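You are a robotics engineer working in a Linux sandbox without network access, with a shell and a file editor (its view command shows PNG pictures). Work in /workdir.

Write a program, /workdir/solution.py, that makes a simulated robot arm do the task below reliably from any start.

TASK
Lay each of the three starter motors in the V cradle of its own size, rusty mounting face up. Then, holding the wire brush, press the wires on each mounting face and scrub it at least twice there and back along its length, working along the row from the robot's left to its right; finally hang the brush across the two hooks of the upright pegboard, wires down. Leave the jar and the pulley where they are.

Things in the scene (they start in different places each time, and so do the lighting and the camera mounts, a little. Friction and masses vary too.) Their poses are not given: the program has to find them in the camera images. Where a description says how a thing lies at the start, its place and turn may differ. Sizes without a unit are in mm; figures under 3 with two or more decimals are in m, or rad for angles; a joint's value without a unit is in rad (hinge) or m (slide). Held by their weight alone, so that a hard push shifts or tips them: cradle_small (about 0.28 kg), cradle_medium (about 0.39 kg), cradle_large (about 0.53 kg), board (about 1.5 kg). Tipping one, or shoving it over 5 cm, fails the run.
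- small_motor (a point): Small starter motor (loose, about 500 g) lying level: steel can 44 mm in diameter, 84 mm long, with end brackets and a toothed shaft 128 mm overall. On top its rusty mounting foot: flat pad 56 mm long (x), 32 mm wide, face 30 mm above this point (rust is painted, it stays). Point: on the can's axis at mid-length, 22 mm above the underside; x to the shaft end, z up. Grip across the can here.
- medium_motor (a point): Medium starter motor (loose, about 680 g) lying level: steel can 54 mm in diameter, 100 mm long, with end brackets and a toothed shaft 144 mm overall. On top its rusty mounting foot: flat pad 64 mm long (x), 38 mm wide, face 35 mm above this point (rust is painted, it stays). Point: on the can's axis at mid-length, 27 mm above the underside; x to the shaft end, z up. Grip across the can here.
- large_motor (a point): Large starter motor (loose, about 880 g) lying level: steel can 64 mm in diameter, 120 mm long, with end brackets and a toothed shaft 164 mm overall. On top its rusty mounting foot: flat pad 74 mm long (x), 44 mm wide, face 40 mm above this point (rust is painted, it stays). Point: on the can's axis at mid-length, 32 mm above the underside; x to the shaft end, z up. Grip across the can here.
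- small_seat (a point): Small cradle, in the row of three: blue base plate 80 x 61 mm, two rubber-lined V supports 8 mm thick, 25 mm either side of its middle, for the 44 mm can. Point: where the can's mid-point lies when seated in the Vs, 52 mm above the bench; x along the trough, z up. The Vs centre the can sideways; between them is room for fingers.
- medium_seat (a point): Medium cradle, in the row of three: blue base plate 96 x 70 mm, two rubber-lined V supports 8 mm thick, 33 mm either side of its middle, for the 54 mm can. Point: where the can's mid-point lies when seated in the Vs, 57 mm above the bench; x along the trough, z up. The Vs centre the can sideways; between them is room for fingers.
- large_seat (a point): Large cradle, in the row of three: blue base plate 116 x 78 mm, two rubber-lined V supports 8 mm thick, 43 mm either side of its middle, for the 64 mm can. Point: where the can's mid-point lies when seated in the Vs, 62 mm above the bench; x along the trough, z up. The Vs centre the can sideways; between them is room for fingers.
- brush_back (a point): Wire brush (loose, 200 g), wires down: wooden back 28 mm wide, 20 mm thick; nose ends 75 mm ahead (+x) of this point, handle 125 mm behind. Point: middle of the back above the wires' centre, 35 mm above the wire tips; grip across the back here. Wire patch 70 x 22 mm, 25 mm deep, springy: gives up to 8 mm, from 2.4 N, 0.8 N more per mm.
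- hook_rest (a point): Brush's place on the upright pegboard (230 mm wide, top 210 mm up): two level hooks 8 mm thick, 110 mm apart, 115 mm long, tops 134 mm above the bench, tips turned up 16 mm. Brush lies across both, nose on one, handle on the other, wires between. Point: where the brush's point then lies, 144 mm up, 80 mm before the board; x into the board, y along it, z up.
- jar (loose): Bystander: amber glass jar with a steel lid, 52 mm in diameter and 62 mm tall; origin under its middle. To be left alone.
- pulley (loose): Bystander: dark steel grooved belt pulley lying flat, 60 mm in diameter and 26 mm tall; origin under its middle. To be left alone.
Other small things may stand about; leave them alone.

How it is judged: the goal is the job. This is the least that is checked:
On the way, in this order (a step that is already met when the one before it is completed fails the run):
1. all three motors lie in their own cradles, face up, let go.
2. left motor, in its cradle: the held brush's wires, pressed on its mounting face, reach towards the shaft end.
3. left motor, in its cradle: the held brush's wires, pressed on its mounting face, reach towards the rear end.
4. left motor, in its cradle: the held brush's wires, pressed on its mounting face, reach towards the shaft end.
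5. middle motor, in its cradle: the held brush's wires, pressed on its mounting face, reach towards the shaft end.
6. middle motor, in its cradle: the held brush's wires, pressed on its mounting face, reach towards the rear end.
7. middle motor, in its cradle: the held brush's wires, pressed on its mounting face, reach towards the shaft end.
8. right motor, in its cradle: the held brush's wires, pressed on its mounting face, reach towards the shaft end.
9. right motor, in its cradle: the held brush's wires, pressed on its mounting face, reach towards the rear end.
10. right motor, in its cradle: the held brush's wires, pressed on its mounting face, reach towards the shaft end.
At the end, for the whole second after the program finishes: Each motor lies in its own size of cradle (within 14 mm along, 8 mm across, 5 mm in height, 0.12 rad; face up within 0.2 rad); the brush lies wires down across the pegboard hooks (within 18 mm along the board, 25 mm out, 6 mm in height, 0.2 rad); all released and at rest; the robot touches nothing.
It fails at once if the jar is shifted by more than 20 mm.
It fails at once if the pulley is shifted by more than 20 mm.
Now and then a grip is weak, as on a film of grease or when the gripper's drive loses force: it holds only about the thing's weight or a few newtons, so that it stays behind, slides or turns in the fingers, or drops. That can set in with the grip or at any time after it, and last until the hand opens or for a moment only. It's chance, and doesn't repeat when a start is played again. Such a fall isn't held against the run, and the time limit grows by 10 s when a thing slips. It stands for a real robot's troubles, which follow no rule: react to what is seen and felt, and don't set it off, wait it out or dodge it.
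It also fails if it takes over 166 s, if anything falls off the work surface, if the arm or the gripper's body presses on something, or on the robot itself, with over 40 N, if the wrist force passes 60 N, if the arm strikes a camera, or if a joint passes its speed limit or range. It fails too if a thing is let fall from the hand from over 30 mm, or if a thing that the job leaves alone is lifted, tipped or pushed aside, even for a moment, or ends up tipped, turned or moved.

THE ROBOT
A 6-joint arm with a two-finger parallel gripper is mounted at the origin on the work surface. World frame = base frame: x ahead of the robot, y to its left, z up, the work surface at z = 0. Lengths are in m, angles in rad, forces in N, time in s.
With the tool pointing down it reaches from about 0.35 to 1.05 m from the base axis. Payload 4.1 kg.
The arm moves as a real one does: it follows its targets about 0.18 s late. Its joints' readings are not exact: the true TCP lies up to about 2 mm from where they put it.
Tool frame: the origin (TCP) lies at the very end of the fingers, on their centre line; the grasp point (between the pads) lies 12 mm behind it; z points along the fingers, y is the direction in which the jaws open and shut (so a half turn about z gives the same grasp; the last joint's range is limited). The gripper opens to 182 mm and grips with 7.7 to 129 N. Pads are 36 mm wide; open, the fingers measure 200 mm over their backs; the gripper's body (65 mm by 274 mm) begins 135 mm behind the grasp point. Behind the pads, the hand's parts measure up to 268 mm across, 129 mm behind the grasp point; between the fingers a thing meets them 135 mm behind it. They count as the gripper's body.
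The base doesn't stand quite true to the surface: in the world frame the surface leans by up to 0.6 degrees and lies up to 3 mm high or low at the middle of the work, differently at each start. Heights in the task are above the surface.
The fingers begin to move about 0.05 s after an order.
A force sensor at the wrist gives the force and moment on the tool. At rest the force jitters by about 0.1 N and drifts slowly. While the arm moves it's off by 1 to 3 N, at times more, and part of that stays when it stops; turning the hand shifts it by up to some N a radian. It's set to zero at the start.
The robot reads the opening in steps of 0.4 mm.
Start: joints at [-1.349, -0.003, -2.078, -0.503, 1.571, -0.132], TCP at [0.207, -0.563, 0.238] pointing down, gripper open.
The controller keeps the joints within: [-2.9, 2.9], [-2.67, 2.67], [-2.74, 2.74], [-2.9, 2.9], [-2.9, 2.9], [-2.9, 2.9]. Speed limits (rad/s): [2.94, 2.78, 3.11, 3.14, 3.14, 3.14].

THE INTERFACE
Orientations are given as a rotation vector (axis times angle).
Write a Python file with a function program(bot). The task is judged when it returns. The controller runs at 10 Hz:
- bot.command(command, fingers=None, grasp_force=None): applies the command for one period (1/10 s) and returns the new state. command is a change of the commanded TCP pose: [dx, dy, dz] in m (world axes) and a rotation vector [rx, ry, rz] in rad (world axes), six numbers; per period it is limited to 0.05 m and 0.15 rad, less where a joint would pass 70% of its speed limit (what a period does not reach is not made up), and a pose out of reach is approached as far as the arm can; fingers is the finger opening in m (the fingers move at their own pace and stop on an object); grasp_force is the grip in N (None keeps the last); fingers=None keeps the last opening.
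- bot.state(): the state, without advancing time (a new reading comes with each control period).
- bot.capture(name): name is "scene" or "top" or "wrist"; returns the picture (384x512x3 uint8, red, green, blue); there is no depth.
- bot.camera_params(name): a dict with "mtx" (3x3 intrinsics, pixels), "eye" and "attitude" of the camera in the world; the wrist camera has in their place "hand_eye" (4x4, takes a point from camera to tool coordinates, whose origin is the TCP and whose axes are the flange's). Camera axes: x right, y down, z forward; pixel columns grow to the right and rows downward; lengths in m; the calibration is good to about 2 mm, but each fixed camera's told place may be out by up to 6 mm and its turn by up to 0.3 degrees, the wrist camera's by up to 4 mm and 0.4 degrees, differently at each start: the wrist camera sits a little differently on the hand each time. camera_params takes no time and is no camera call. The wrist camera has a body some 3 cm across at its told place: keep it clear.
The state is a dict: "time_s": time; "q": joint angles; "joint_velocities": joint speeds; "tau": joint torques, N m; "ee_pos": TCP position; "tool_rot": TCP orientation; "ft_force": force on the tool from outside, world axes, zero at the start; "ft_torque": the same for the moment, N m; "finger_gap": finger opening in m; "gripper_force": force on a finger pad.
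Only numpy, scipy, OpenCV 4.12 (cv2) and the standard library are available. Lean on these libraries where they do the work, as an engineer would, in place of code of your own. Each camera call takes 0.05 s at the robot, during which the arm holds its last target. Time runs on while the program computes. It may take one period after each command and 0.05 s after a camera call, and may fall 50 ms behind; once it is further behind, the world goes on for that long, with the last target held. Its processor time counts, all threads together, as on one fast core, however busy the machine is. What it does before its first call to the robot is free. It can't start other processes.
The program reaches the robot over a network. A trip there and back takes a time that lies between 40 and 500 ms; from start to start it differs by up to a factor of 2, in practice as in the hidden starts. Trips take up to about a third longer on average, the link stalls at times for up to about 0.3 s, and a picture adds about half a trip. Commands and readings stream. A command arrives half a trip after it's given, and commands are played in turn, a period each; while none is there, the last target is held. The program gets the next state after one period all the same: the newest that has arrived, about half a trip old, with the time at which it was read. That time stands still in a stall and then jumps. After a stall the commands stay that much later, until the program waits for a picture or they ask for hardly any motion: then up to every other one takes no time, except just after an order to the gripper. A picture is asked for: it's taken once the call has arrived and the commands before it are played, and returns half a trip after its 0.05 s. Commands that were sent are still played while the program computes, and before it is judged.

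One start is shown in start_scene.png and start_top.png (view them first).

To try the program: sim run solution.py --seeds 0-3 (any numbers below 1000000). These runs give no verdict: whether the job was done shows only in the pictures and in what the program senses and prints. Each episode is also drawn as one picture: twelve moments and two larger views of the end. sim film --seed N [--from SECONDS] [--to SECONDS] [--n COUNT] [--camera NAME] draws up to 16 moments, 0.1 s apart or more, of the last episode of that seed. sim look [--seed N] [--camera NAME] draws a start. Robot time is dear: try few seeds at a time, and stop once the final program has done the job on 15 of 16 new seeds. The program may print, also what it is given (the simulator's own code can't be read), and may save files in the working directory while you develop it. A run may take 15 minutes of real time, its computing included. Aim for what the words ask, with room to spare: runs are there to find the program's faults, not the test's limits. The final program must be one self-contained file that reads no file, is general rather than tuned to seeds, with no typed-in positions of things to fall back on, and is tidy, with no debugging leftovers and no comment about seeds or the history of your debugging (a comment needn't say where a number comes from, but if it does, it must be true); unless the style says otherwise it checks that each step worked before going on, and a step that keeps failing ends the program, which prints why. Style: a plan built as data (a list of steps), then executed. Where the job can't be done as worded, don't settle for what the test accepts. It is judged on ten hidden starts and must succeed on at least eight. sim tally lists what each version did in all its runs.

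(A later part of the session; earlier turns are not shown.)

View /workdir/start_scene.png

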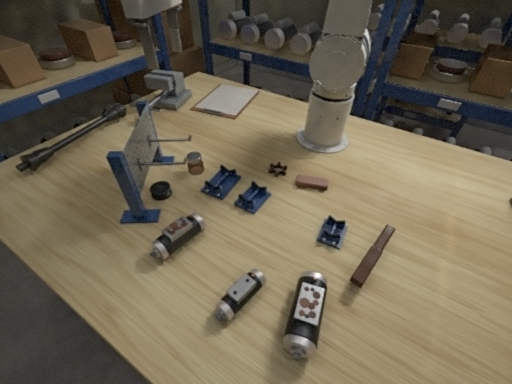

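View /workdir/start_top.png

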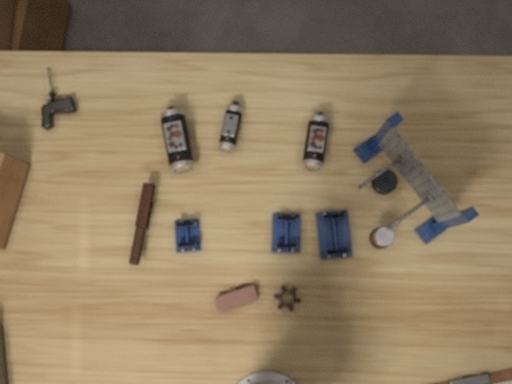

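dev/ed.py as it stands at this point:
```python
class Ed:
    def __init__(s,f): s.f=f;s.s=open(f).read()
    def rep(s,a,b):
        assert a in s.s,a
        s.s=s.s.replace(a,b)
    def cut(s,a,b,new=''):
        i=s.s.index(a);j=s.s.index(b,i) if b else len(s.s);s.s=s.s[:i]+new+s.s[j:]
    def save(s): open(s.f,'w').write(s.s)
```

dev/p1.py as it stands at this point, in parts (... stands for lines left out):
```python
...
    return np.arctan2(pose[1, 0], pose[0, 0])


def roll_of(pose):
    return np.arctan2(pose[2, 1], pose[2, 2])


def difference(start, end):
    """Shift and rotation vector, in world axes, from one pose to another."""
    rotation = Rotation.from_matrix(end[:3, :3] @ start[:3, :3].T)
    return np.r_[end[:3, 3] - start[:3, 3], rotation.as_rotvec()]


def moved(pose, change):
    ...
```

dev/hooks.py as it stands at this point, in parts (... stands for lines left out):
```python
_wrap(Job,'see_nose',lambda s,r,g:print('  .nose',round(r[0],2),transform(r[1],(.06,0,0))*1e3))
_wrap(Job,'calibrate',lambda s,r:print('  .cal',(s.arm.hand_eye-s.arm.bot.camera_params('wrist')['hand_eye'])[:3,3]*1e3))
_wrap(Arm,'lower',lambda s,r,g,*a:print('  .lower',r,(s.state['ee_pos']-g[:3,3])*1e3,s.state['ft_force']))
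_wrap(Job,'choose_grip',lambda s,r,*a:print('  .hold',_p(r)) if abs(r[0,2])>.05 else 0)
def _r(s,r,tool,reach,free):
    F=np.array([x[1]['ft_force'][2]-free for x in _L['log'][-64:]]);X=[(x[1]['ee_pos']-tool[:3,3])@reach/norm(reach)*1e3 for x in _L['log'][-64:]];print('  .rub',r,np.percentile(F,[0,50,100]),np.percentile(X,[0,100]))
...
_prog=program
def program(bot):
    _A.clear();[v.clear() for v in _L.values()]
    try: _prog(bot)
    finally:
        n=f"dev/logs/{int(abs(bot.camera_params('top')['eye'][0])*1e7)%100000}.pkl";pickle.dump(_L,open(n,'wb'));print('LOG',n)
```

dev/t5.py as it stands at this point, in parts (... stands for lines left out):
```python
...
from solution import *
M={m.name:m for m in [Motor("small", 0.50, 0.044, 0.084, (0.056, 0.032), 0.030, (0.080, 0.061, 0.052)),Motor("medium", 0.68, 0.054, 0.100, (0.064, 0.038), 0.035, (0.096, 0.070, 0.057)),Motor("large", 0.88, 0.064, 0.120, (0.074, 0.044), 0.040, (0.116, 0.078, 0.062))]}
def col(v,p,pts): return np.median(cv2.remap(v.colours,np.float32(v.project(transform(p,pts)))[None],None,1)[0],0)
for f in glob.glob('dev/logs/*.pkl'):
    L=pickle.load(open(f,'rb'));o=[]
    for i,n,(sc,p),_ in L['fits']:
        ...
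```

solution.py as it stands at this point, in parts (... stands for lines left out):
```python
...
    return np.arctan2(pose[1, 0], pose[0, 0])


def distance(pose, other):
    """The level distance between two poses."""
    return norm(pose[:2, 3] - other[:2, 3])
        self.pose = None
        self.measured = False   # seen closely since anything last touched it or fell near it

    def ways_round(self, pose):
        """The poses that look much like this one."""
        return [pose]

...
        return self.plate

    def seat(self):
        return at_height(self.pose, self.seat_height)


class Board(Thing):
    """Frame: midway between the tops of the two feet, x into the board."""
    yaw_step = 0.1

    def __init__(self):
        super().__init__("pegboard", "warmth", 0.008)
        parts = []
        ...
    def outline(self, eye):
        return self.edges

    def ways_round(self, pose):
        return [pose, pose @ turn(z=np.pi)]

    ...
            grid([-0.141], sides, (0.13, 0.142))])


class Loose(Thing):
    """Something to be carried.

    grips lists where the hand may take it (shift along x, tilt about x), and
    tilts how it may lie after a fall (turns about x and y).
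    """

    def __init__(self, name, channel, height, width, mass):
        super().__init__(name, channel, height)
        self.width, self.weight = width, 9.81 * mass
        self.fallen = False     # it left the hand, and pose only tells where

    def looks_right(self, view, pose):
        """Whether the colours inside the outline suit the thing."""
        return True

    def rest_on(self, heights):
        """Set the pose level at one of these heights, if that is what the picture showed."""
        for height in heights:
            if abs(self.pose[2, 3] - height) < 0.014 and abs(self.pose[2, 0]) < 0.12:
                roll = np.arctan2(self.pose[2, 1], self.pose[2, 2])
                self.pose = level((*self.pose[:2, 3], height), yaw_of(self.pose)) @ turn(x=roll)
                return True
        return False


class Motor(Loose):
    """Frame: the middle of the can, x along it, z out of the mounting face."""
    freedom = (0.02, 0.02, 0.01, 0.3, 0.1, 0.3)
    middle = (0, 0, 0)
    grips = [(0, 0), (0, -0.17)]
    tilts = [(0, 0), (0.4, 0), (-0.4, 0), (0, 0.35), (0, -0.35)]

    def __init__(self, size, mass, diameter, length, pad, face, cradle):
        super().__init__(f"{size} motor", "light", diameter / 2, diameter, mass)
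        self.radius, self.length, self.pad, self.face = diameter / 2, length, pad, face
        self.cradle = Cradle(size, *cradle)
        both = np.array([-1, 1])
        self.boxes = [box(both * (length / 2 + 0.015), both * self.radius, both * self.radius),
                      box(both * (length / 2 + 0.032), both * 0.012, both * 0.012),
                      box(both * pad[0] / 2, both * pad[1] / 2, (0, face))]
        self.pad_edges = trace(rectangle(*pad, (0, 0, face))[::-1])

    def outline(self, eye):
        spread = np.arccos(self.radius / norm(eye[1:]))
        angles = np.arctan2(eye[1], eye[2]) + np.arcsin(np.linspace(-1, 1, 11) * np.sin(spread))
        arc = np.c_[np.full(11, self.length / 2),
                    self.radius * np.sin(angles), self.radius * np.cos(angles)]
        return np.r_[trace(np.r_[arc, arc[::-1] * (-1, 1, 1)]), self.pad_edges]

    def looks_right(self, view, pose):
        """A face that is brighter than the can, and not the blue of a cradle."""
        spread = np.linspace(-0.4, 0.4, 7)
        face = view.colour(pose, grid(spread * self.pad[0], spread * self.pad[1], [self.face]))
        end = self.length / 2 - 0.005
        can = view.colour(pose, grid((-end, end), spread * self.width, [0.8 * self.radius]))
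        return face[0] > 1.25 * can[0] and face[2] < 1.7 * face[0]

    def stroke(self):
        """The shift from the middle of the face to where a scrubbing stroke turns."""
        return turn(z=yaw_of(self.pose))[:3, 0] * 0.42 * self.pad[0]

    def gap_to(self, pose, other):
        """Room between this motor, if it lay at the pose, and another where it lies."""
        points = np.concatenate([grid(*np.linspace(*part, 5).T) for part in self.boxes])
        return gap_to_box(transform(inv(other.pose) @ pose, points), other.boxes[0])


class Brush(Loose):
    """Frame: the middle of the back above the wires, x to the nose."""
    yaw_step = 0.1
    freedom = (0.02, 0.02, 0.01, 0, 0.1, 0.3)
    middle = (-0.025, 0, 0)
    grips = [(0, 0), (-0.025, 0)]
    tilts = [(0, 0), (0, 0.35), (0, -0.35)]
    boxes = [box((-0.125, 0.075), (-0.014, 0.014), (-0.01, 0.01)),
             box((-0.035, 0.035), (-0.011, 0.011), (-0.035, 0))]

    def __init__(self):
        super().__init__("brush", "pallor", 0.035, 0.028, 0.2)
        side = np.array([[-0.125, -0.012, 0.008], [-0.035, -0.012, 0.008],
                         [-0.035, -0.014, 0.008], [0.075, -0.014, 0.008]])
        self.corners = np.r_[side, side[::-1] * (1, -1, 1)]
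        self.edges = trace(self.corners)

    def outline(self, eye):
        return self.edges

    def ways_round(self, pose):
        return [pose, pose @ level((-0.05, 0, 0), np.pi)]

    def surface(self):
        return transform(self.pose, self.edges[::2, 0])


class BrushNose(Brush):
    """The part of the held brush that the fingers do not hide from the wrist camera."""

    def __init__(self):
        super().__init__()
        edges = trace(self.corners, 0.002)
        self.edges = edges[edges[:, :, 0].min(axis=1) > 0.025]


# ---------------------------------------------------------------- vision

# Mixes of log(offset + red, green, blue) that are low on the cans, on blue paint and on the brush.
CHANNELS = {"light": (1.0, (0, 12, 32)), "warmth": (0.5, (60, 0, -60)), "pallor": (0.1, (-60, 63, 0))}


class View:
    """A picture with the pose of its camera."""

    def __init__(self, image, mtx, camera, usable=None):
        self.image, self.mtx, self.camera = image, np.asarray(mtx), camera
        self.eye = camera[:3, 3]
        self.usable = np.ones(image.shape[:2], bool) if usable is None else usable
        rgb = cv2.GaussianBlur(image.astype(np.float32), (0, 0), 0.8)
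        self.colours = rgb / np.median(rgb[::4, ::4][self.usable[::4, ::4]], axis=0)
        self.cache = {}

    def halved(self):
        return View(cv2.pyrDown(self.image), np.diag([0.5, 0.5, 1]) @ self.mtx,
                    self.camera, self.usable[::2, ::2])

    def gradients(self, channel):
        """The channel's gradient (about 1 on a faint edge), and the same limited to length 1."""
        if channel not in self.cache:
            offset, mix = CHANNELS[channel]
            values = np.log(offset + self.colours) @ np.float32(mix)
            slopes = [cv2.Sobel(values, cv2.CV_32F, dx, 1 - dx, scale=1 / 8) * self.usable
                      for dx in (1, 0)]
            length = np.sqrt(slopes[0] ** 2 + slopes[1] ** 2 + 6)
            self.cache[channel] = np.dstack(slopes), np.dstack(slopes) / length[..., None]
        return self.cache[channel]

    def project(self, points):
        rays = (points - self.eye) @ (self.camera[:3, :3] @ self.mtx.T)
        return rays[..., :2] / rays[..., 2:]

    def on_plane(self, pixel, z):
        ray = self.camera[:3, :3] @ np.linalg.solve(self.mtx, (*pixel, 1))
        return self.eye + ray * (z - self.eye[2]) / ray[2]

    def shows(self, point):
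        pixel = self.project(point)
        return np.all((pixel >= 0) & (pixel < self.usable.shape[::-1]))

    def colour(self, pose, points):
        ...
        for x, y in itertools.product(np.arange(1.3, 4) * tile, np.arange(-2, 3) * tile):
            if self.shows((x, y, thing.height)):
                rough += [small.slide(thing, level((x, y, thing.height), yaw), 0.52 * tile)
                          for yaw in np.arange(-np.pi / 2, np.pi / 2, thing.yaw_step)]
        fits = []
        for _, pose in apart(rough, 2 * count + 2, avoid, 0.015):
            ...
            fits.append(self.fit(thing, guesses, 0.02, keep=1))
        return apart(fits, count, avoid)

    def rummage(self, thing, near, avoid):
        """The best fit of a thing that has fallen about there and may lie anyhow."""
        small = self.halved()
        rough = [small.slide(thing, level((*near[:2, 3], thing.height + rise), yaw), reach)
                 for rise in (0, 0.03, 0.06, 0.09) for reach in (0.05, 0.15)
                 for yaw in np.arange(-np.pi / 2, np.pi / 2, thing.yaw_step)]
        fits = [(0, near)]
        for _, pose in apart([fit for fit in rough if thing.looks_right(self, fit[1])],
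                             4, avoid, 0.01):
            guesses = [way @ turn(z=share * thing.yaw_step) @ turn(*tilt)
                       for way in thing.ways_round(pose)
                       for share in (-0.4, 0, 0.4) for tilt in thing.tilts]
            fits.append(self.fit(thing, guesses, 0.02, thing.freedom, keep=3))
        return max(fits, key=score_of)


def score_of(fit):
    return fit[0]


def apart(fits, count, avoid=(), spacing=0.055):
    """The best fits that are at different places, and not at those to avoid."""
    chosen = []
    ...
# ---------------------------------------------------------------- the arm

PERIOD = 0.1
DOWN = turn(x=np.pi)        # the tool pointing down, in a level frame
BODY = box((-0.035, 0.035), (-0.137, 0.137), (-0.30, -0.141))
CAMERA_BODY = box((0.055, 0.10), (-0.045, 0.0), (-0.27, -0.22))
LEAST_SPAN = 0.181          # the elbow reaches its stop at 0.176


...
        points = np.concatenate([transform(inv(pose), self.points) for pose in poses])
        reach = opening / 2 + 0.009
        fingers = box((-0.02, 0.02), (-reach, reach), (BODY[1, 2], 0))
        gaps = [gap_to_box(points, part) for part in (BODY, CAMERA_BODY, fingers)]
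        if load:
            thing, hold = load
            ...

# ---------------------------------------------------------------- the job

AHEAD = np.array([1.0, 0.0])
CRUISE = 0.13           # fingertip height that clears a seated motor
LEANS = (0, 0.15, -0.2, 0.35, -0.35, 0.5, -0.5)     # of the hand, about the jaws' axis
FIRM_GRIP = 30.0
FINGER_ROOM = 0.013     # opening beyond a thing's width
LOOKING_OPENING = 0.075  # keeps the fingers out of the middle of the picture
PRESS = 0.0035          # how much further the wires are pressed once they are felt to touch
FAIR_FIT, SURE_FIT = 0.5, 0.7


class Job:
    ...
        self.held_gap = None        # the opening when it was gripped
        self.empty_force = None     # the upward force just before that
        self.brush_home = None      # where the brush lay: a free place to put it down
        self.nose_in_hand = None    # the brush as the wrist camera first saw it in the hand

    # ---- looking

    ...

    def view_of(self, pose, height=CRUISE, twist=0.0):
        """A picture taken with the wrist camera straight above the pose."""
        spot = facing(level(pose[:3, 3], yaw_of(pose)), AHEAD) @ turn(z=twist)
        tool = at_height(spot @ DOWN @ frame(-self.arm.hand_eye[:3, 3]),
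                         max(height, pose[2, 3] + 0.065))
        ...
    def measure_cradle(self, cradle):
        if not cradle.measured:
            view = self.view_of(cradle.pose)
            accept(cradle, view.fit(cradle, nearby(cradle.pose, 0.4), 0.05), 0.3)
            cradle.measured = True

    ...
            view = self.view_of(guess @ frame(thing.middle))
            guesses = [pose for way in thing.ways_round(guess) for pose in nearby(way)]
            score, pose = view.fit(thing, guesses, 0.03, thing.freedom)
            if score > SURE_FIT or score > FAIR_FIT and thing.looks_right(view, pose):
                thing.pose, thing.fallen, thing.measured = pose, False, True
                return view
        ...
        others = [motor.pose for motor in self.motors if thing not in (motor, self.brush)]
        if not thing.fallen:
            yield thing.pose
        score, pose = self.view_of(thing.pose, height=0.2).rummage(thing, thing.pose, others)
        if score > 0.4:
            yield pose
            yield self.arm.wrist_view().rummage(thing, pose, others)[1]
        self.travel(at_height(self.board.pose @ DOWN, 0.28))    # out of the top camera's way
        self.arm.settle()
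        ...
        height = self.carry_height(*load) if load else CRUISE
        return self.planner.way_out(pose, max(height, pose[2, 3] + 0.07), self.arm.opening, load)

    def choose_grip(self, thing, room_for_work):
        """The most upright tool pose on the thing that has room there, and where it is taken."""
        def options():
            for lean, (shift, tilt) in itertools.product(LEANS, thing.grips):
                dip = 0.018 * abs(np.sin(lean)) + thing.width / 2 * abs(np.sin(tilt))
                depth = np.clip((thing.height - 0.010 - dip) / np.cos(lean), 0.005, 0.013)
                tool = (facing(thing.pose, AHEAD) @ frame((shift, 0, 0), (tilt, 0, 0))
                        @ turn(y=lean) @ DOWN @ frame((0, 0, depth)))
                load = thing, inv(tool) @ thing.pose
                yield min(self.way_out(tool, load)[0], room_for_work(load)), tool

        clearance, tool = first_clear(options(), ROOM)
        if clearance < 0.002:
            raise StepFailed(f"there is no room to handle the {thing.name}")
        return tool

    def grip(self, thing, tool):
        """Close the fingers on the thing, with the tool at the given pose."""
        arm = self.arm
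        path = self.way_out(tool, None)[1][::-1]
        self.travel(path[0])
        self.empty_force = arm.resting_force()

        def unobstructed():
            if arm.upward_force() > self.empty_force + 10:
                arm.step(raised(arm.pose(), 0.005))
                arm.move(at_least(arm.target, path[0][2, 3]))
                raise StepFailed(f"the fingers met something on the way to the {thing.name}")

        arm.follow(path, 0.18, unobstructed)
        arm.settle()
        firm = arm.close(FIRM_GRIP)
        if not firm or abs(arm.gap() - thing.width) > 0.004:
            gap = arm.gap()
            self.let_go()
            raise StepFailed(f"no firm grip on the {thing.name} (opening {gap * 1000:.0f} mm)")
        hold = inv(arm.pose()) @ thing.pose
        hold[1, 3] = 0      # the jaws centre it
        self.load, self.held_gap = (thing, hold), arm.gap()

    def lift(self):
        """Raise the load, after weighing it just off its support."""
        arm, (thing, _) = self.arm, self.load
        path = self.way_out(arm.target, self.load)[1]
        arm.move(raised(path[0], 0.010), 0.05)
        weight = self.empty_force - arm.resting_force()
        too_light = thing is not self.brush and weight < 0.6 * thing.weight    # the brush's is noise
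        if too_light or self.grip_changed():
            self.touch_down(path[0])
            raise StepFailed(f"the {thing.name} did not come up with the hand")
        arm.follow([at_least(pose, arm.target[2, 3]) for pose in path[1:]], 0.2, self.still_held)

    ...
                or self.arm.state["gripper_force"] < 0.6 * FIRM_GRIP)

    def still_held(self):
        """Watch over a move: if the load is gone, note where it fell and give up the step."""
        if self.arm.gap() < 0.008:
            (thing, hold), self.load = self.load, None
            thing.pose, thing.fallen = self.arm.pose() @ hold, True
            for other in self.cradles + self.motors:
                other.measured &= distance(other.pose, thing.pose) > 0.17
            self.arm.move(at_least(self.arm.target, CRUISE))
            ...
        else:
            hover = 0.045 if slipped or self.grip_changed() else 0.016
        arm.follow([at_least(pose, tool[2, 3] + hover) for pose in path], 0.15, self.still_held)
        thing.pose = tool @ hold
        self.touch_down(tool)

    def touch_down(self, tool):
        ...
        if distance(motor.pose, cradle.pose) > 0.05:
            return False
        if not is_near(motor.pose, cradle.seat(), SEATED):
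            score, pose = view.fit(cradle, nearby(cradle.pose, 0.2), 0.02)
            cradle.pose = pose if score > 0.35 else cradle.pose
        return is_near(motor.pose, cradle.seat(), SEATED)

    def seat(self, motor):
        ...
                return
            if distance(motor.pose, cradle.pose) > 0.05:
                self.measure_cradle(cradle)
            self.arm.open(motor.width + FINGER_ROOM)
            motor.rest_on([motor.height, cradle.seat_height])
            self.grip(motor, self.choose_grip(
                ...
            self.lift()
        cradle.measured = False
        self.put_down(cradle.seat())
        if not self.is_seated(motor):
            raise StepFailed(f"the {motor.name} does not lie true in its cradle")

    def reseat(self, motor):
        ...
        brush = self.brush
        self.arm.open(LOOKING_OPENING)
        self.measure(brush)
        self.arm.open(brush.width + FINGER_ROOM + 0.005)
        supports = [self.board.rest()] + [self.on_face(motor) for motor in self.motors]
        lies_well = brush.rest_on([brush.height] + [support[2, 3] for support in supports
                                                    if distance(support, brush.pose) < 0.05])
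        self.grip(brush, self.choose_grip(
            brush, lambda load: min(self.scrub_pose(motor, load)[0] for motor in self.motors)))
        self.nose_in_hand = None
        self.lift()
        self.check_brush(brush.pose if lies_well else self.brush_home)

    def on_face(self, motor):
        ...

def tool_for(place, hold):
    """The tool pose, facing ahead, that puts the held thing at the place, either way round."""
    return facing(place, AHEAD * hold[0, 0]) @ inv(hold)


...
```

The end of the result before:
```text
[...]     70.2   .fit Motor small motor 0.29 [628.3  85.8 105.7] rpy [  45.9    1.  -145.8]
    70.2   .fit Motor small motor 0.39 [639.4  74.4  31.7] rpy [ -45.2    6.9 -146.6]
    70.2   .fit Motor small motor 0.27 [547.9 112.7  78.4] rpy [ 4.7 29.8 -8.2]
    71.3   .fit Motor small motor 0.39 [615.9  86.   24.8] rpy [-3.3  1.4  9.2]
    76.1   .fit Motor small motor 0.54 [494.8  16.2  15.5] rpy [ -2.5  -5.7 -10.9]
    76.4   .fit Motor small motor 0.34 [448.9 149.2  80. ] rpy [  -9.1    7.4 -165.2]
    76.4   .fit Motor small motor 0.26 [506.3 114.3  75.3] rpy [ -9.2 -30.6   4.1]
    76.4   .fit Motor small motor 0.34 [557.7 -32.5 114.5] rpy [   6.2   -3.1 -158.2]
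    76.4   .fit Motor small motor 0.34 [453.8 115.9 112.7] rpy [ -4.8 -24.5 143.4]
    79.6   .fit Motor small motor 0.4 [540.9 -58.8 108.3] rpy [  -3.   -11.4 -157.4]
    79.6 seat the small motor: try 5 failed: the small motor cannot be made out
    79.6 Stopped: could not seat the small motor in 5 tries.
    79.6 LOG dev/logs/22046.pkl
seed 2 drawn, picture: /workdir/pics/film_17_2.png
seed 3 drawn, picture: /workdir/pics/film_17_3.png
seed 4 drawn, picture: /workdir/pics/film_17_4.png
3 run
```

```bash
cd /workdir; cat > dev/pick.py <<'E'
import pickle,cv2,numpy as np,sys
ims=[]
for a in sys.argv[1:]:
    n,ts=a.split(':');L=pickle.load(open(f'dev/logs/{n}.pkl','rb'))
    for t in map(float,ts.split(',')):
        v=min(L['views'],key=lambda v:abs(v[0]-t));im=cv2.resize(v[1][:270,56:456,::-1],None,fx=1.65,fy=1.65,interpolation=cv2.INTER_CUBIC);cv2.putText(im,f'{n} {v[0]:.1f}',(3,14),0,.5,(255,255,255));ims.append(im)
while len(ims)%3: ims.append(ims[0]*0)
cv2.imwrite('dev/m.png',np.vstack([np.hstack(ims[i:i+3]) for i in range(0,len(ims),3)]))
E
python3 dev/pick.py 29650:23.6,67.1,87.5,98.2,111.5 57279:44.6,46.6 22046:22.4,25.7; mkdir -p dev/keep; cp dev/logs/{29650,57279,22046}.pkl dev/keep/
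```

View /workdir/dev/m.png

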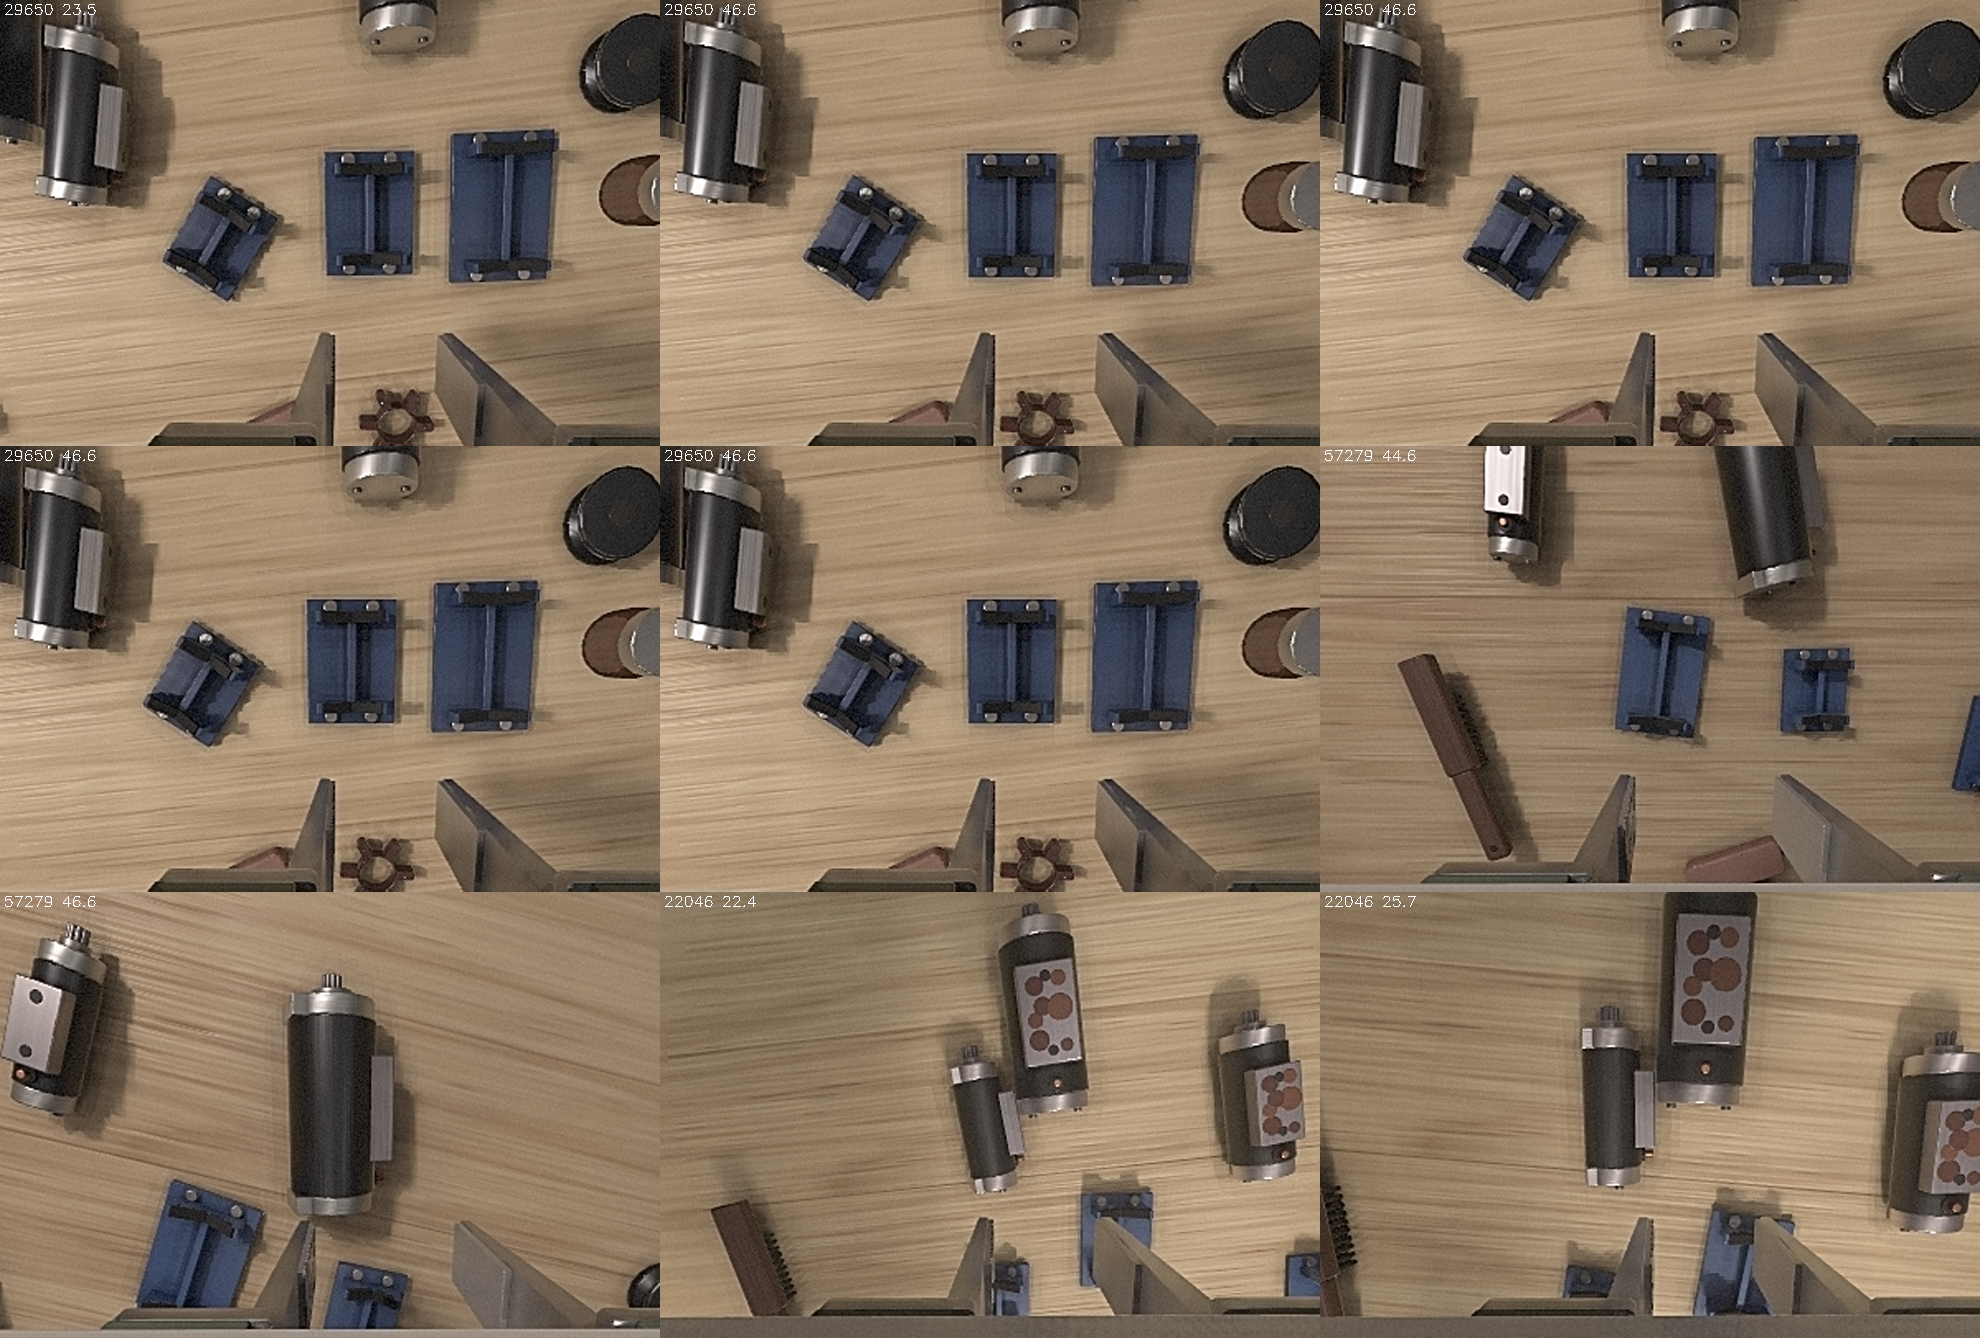

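```bash
cd /workdir/dev; python3 - <<'E'
from ed import Ed
e=Ed('../solution.py')
e.cut('class Loose(Thing):','class BrushNose','''class Loose(Thing):
    """Something to be carried."""
    LEANS = (0, 0.15, -0.2, 0.35, -0.35, 0.5, -0.5)     # of the hand, about the jaws' axis
    grips = [(0, 0)]            # where to take it: shift along x, tilt of the hand about x
    rolls = [0]                 # how it can rest on the bench
    middle = (0, 0, 0)

    def __init__(self, name, channel, height, width, mass):
        super().__init__(name, channel, height)
        self.width, self.weight = width, 9.81 * mass
        self.lost = False       # it left the hand, and pose only tells where
        self.strayed = False    # it lies where it fell, perhaps against other things

    def is_plausible(self, view, pose):
        return pose[2, 3] > self.height - 0.015

    def rest_on(self, heights):
        """Set the pose level at one of these heights, if that is what the picture showed."""
        for height in heights:
            if abs(self.pose[2, 3] - height) < 0.015 and abs(self.pose[2, 0]) < 0.15:
                self.pose = at_height(levelled(self.pose), height) @ turn(x=roll_of(self.pose))
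                return True
        self.pose = at_least(self.pose, self.height)
        return False

    def grip_width(self):
        return self.width

    def grip_depth(self, lean, tilt=0.0):
        """How far the fingertips go past its middle, staying clear of the bench."""
        dip = 0.018 * abs(np.sin(lean)) + self.width / 2 * abs(np.sin(tilt))
        return frame((0, 0, np.clip((self.height - 0.010 - dip) / np.cos(lean), 0.004, 0.013)))

    def grip_poses(self):
        """Tool poses that grip it where it lies, the most upright first."""
        for lean, (shift, tilt) in itertools.product(self.LEANS, self.grips):
            yield (facing(self.pose, AHEAD) @ frame((shift, 0, 0), (tilt, 0, 0))
                   @ turn(y=lean) @ DOWN @ self.grip_depth(lean, tilt))


class Motor(Loose):
    """Frame: the middle of the can, x along it, z out of the mounting face."""
    freedom = (0.02, 0.02, 0.01, 0.3, 0.1, 0.3)
    grips = [(0, 0), (0, -0.17), (0, 0.17)]
    rolls = [0, 1.8, -1.8]      # on its feet, or on either side with the pad's edge down
    tilts = [(0, 0), (0.4, 0), (-0.4, 0), (0, 0.35), (0, -0.35)]

    def __init__(self, size, mass, diameter, length, pad, face, cradle):
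        super().__init__(f"{size} motor", "light", diameter / 2, diameter, mass)
        self.radius, self.length, self.pad, self.face = diameter / 2, length, pad, face
        self.cradle = Cradle(size, *cradle)
        both = np.array([-1, 1])
        self.boxes = [box(both * (length / 2 + 0.015), both * self.radius, both * self.radius),
                      box(both * (length / 2 + 0.032), both * 0.012, both * 0.012),
                      box(both * pad[0] / 2, both * pad[1] / 2, (0, face))]
        self.pad_edges = trace(rectangle(*pad, (0, 0, face))[::-1])

    def outline(self, eye):
        direction, spread = np.arctan2(eye[1], eye[2]), np.arccos(self.radius / norm(eye[1:]))
        angles = direction + np.arcsin(np.linspace(-1, 1, 11) * np.sin(spread))
        arc = np.c_[np.full(11, self.length / 2),
                    self.radius * np.sin(angles), self.radius * np.cos(angles)]
        can = trace(np.r_[arc, arc[::-1] * (-1, 1, 1)])
        if abs(direction) < 1.0:
            return np.r_[can, self.pad_edges]
        # From the side, the mounting foot cuts a notch into the dark can.
        notch = (np.abs(can[:, :, 0].mean(axis=1)) < self.pad[0] / 2) & (can[:, 0, 2] > 0)
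        half = self.pad[1] / 2
        can[notch, :, 1:] = np.sign(direction) * half, np.sqrt(self.radius ** 2 - half ** 2)
        return can

    def is_plausible(self, view, pose):
        """Face up, its middle is brighter than its ends; on its side, as dark; never blue."""
        spread, end = np.linspace(-0.4, 0.4, 7), self.length / 2 - 0.005
        top = levelled(pose) @ frame((0, 0, self.radius))
        middle = view.colour(top, grid(spread * self.pad[0], spread * self.pad[1], [0.004]))
        ends = view.colour(top, grid((-end, end), spread * self.width, [-0.004]))
        bright = middle[0] > 1.2 * ends[0] or middle[0] > 0.65
        return (super().is_plausible(view, pose) and middle[2] < 1.7 * middle[0]
                and bright != is_on_side(pose))

    def grip_width(self):
        return self.length + 0.044 if is_on_side(self.pose) else self.width

    def grip_poses(self):
        """On its side it is gripped end to end, so that leaning the hand over rights it."""
        if not is_on_side(self.pose):
            yield from super().grip_poses()
            return
        side = np.sign(roll_of(self.pose))
        for lean in (0.9, 0.65, 0.4):
            yield (levelled(self.pose) @ frame((0.01, 0, 0), (side * lean, 0, 0))
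                   @ turn(z=-side * np.pi / 2) @ DOWN @ self.grip_depth(lean))

    def seat_for(self, hold):
        """Its pose in the cradle: face up, or as nearly as the hand can lean."""
        lean = np.arctan2(hold[2, 1], -hold[2, 2])
        return facing(self.cradle.seat(), AHEAD) @ turn(x=np.clip(lean, -0.9, 0.9) - lean)

    def stroke(self):
        """The shift from the middle of the face to where a scrubbing stroke turns."""
        return levelled(self.pose)[:3, 0] * 0.42 * self.pad[0]

    def surface(self):
        reach = self.length / 2 + 0.014
        can = [(x, self.radius * np.sin(angle), self.radius * np.cos(angle))
               for x in np.linspace(-reach, reach, 11) for angle in np.arange(12) * np.pi / 6]
        return transform(self.pose, np.r_[can, self.pad_edges[::2, 0], [(reach + 0.018, 0, 0)]])

    def gap_to(self, pose, other):
        """Room between this motor, if it lay at the pose, and another where it lies."""
        points = transform(inv(pose), other.surface())
        return min(gap_to_box(points, part) for part in self.boxes)


def is_on_side(pose):
    return abs(roll_of(pose)) > 1.0


class Brush(Loose):
    """Frame: the middle of the back above the wires, x to the nose."""
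    yaw_step = 0.1
    freedom = (0.02, 0.02, 0.01, 0, 0.1, 0.3)
    middle = (-0.025, 0, 0)
    grips = [(0, 0), (-0.025, 0)]
    tilts = [(0, 0), (0, 0.35), (0, -0.35)]
    boxes = [box((-0.125, 0.075), (-0.014, 0.014), (-0.01, 0.01)),
             box((-0.035, 0.035), (-0.011, 0.011), (-0.035, 0))]

    def __init__(self):
        super().__init__("brush", "pallor", 0.035, 0.028, 0.2)
        side = np.array([[-0.125, -0.012, 0.008], [-0.035, -0.012, 0.008],
                         [-0.035, -0.014, 0.008], [0.075, -0.014, 0.008]])
        self.corners = np.r_[side, side[::-1] * (1, -1, 1)]
        self.edges = trace(self.corners)

    def outline(self, eye):
        return self.edges

    def ways_round(self, pose):
        return [pose, pose @ level((-0.05, 0, 0), np.pi)]

    def surface(self):
        return transform(self.pose, self.edges[::2, 0])


''')
e.rep('''def distance(pose''','''def roll_of(pose):
    return np.arctan2(pose[2, 1], pose[2, 2])


def levelled(pose):
    return level(pose[:3, 3], yaw_of(pose))


def distance(pose''')
e.rep("DOWN = turn(x=np.pi)        # the tool pointing down, in a level frame\n","")
e.rep("AHEAD = np.array([1.0, 0.0])\n","")
e.rep("LEANS = (0, 0.15, -0.2, 0.35, -0.35, 0.5, -0.5)     # of the hand, about the jaws' axis\nFIRM","FIRM")
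e.rep("- poses\n\n","- poses\n\nAHEAD = np.array([1.0, 0.0])\nDOWN = np.diag([1.0, -1.0, -1.0, 1.0])      # the tool pointing down, in a level frame\n\n\n")
e.rep("LEAST_SPAN =","WRIST = box((-0.06, 0.06), (-0.06, 0.06), (-0.38, -0.25))\nLEAST_SPAN =")
e.rep("(BODY, CAMERA_BODY, fingers)","(BODY, CAMERA_BODY, WRIST, fingers)")
e.rep('''        return at_height(self.pose, self.seat_height)
''','''        return at_height(self.pose, self.seat_height)

    def surface(self):
        """Points on the plate and over the V supports."""
        plate = self.plate[::2, 0]
        supports = 0.7 * plate + (0, 0, self.seat_height - 0.018)
        return transform(self.pose, np.r_[plate, supports])
''')
e.cut('    def rummage','def score_of','''    def rummage(self, thing, near, avoid):
        """The best fit of a thing that has fallen about there and may lie anyhow."""
        small, rough = self.halved(), []
        rests = [(0, roll) for roll in thing.rolls] + [(rise, 0) for rise in (0.03, 0.06, 0.09)]
        for (rise, roll), yaw, reach in itertools.product(rests, thing.yaws(), (0.06, 0.17)):
            start = level((*near[:2, 3], thing.height + rise), yaw) @ turn(x=roll)
            rough.append(small.slide(thing, start, reach))
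        fits = []
        for _, pose in apart(self.plausible(thing, rough), 4, avoid, 0.01):
            for roll in thing.rolls:
                guesses = [way @ turn(z=share * thing.yaw_step) @ turn(*tilt) @ turn(x=roll)
                           for way in thing.ways_round(levelled(pose))
                           for share in (-0.4, 0, 0.4) for tilt in thing.tilts]
                fits.append(self.fit(thing, guesses, 0.02, thing.freedom))
        return max([(0, near), *self.plausible(thing, fits)], key=score_of)

    def plausible(self, thing, fits):
        return [(score, pose) for score, pose in fits if thing.is_plausible(self, pose)]


''')
e.rep("for yaw in np.arange(-np.pi / 2, np.pi / 2, thing.yaw_step)]","for yaw in thing.yaws()]")
e.rep('''    def ways_round(self, pose):
        """The''','''    def yaws(self):
        return np.arange(-np.pi / 2, np.pi / 2, self.yaw_step)

    def ways_round(self, pose):
        """The''')
e.rep("if score > SURE_FIT or score > FAIR_FIT and thing.looks_right(view, pose):","if score > 0.48 and thing.is_plausible(view, pose):")
e.rep("FAIR_FIT, SURE_FIT = 0.5, 0.7\n","")
e.rep(".fallen",".lost")
e.rep("height=0.2).rummage","height=0.24).rummage")
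e.rep('''        if score > 0.4:
            yield pose
''','''        if score > 0.35:
            yield pose
''')
e.rep("facing(level(pose[:3, 3], yaw_of(pose)), AHEAD) @ turn(z=twist)","facing(levelled(pose), AHEAD) @ turn(z=twist)")
e.cut('    def choose_grip','    def lift','''    def choose_grip(self, thing, room_for_work):
        """Clearance and tool pose of the first grip with room both here and where it is taken."""
        neighbours = Planner(np.concatenate(
            [other.surface() for other in [*self.motors, *self.cradles, self.brush]
             if distance(other.pose, thing.pose) > 0.015]))

        def options():
            for tool in thing.grip_poses():
                load = thing, inv(tool) @ thing.pose
                room = min(self.way_out(tool, load)[0], room_for_work(load))
                if thing.strayed:       # its neighbours may be brushed past, unlike the pegboard
                    room = min(room, 0.006 + neighbours.clearance([tool], self.arm.opening, None))
                yield room, tool

        clearance, tool = first_clear(options(), ROOM)
        if clearance < 0.001:
            raise StepFailed(f"there is no room to handle the {thing.name}")
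        return clearance, tool

    def grip(self, thing, room_for_work):
        """Reach down to the thing and close the fingers on it."""
        arm, width = self.arm, thing.grip_width()
        across = width == thing.width
        arm.open(width + (0.013 if across and thing is not self.brush else 0.018))
        clearance, tool = self.choose_grip(thing, room_for_work)
        path = self.way_out(tool, None)[1][::-1]
        self.travel(path[0])
        self.empty_force = arm.resting_force()

        def unobstructed():
            if arm.upward_force() > self.empty_force + 10:
                arm.step(raised(arm.pose(), 0.005))
                arm.move(at_least(arm.target, path[0][2, 3]))
                raise StepFailed(f"the fingers met something on the way to the {thing.name}")

        if clearance < 0.008:
            arm.follow([at_least(pose, tool[2, 3] + 0.06) for pose in path], 0.1, unobstructed)
            arm.move(tool, 0.025, unobstructed)
        else:
            arm.follow(path, 0.18, unobstructed)
        arm.settle()
        if not arm.close(FIRM_GRIP) or abs(arm.gap() - width) > 0.005:
            gap = arm.gap()
            self.let_go()
            raise StepFailed(f"no firm grip on the {thing.name} (opening {gap * 1000:.0f} mm)")
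        hold = inv(arm.pose()) @ thing.pose
        hold[1, 3] = (inv(tool) @ thing.pose)[1, 3]     # the jaws centre it
        self.load, self.held_gap = (thing, hold), arm.gap()

''')
e.rep('''            (thing, hold), self.load = self.load, None
            thing.pose, thing.lost = self.arm.pose() @ hold, True
''','''            self.load, thing.lost, thing.strayed = None, True, True
''')
e.rep('''        if self.arm.gap() < 0.008:
''','''        thing, hold = self.load
        if self.arm.gap() > self.held_gap - 0.003:
            thing.pose = self.arm.pose() @ hold
        elif self.arm.gap() < 0.008:
''')
e.rep("if the load is gone, note where it fell and give up the step.","keep track of the load, and give up the step if it is gone.")
e.rep("        thing.pose = tool @ hold\n","")
e.rep("        self.check_brush(brush.pose if lies_well else self.brush_home)","        self.check_brush(support)")
e.rep('''        self.arm.open(brush.width + FINGER_ROOM + 0.005)
''','')
e.cut("        supports = [self.board","        self.nose_in_hand = None\n        self.lift",'''        places = [self.board.rest()] + [self.on_face(motor) for motor in self.motors]
        heights = [place[2, 3] for place in places if distance(place, brush.pose) < 0.05]
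        support = brush.pose if brush.rest_on([brush.height, *heights]) else self.brush_home
        self.grip(brush, lambda load: min(self.scrub_pose(motor, load)[0] for motor in self.motors))
''')
e.rep("FINGER_ROOM = 0.013     # opening beyond a thing's width\n","")
e.cut("            self.arm.open(motor.width + FINGER","        if not self.is_seated(motor):\n            raise",'''            motor.pose = facing(motor.pose, AHEAD)
            motor.rest_on([motor.height, cradle.seat_height])
            self.grip(motor, lambda load: self.way_out(
                tool_for(motor.seat_for(load[1]), load[1]), load)[0])
            self.lift()
        cradle.measured = False
        self.put_down(motor.seat_for(self.load[1]))
''')
e.rep("facing(place, AHEAD * hold[0, 0])","facing(place, AHEAD if hold[0, 0] > -0.5 else -AHEAD)")
e.rep('''            score, pose = view.fit(cradle, nearby(cradle.pose, 0.2), 0.02)
            cradle.pose = pose if score > 0.35 else cradle.pose
''','''            score, pose = view.fit(cradle, nearby(cradle.pose, 0.4), 0.03)
            cradle.pose = pose if score > 0.35 else cradle.pose
            if is_near(motor.pose, cradle.seat(), IN_TROUGH):   # then it shows the cradle's line
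                line = at_height(levelled(motor.pose), cradle.height)
                cradle.pose = line @ frame((transform(inv(line), cradle.pose[:3, 3])[0], 0, 0))
''')
e.rep("HUNG = ","IN_TROUGH = (0.030, 0.009, 0.008, 0.8, 0.08, 0.12)\nHUNG = ")
e.rep("nearby(cradle.pose, 0.4), 0.05","nearby(cradle.pose, 0.7), 0.05")
e.save()
e=Ed('hooks.py');e.rep("print('  .hold',_p(r)) if abs(r[0,2])>.05","print('  .hold',round(r[0],3),_p(r[1])) if r[1][2,2]>-.998 or r[0]<.012")
e.rep("    try: _prog(bot)\n    finally:\n        n=","    global _N\n    _N=");e.rep(";pickle.dump(_L,open(n,'wb'));print('LOG',n)","\n    print('LOG',_N)\n    try: _prog(bot)\n    finally: pickle.dump(_L,open(_N,'wb'))");e.save()
E
cd ..; cat > dev/t6.py <<'E'
import sys,pickle,time;sys.path.insert(0,'.')
from solution import *
np.set_printoptions(precision=3,suppress=True)
M=[Motor("small", 0.50, 0.044, 0.084, (0.056, 0.032), 0.030, (0.080, 0.061, 0.052)),Motor("medium", 0.68, 0.054, 0.100, (0.064, 0.038), 0.035, (0.096, 0.070, 0.057)),Motor("large", 0.88, 0.064, 0.120, (0.074, 0.044), 0.040, (0.116, 0.078, 0.062))]
for n,t,k,near,av in [('29650',21.8,0,(.54,.08),[(.609,.193),(.631,-.078)]),('57279',44.6,2,(.57,.157),[(.625,.28)]),('57279',46.6,2,(.57,.157),[(.625,.28)]),('22046',22.4,0,(.627,.19),[(.69,.07),(.607,-.124)]),('22046',25.7,0,(.627,.19),[(.69,.07),(.607,-.124)]),('22046',14.5,0,(.6,.2),[])]:
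    L=pickle.load(open(f'dev/keep/{n}.pkl','rb'));v=View(*min(L['views'],key=lambda v:abs(v[0]-t))[1:]);t0=time.process_time()
    s,p=v.rummage(M[k],frame((*near,0)),[frame((*a,0)) for a in av]);print(n,t,round(s,2),p[:3,3],Rotation.from_matrix(p[:3,:3]).as_euler('xyz'),time.process_time()-t0)
    s,p=v.fit(M[k],nearby(p),.03,M[k].freedom);print('   ',round(s,2),p[:3,3],Rotation.from_matrix(p[:3,:3]).as_euler('xyz'),M[k].is_plausible(v,p))
import glob
for f in glob.glob('dev/logs/*.pkl'):
    L=pickle.load(open(f,'rb'));print(f,[round(float(sc),2) for i,n,(sc,p),_ in L['fits'] for m in M if m.name==n and sc>.62 and not m.is_plausible(View(*L['views'][i][1:]),p)])
E
OMP_NUM_THREADS=1 python3 dev/t6.py
```

```text
29650 21.8 0.76 [0.543 0.157 0.024] [ 1.67  -0.024 -0.333] 0.876460717
    0.76 [0.543 0.158 0.024] [ 1.67  -0.032 -0.337] True
57279 44.6 0.46 [0.582 0.065 0.032] [-2.152  0.07   0.184] 1.047743939
    0.53 [0.588 0.061 0.018] [-2.365 -0.036  0.233] True
57279 46.6 0.74 [0.618 0.072 0.032] [1.747 0.003 0.231] 1.2519968719999999
    0.74 [0.618 0.072 0.032] [1.745 0.005 0.231] True
22046 22.4 0.91 [0.612 0.121 0.023] [ 1.688 -0.004  0.083] 0.9103998179999997
    0.91 [0.613 0.121 0.022] [ 1.692 -0.009  0.084] True
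22046 25.7 0.88 [0.612 0.121 0.022] [ 1.717 -0.002  0.083] 1.030054989
    0.88 [0.612 0.121 0.022] [1.715 0.    0.084] True
22046 14.5 0.9 [0.622 0.268 0.018] [-0.005  0.002  0.224] 0.999200374
    0.9 [0.622 0.268 0.018] [-0.004  0.002  0.223] True
dev/logs/41379.pkl []
dev/logs/29425.pkl []
dev/logs/14684.pkl []
dev/logs/22046.pkl []
dev/logs/57279.pkl []
dev/logs/29650.pkl [0.67]
dev/logs/39595.pkl []
dev/logs/20510.pkl []
dev/logs/42244.pkl []
```

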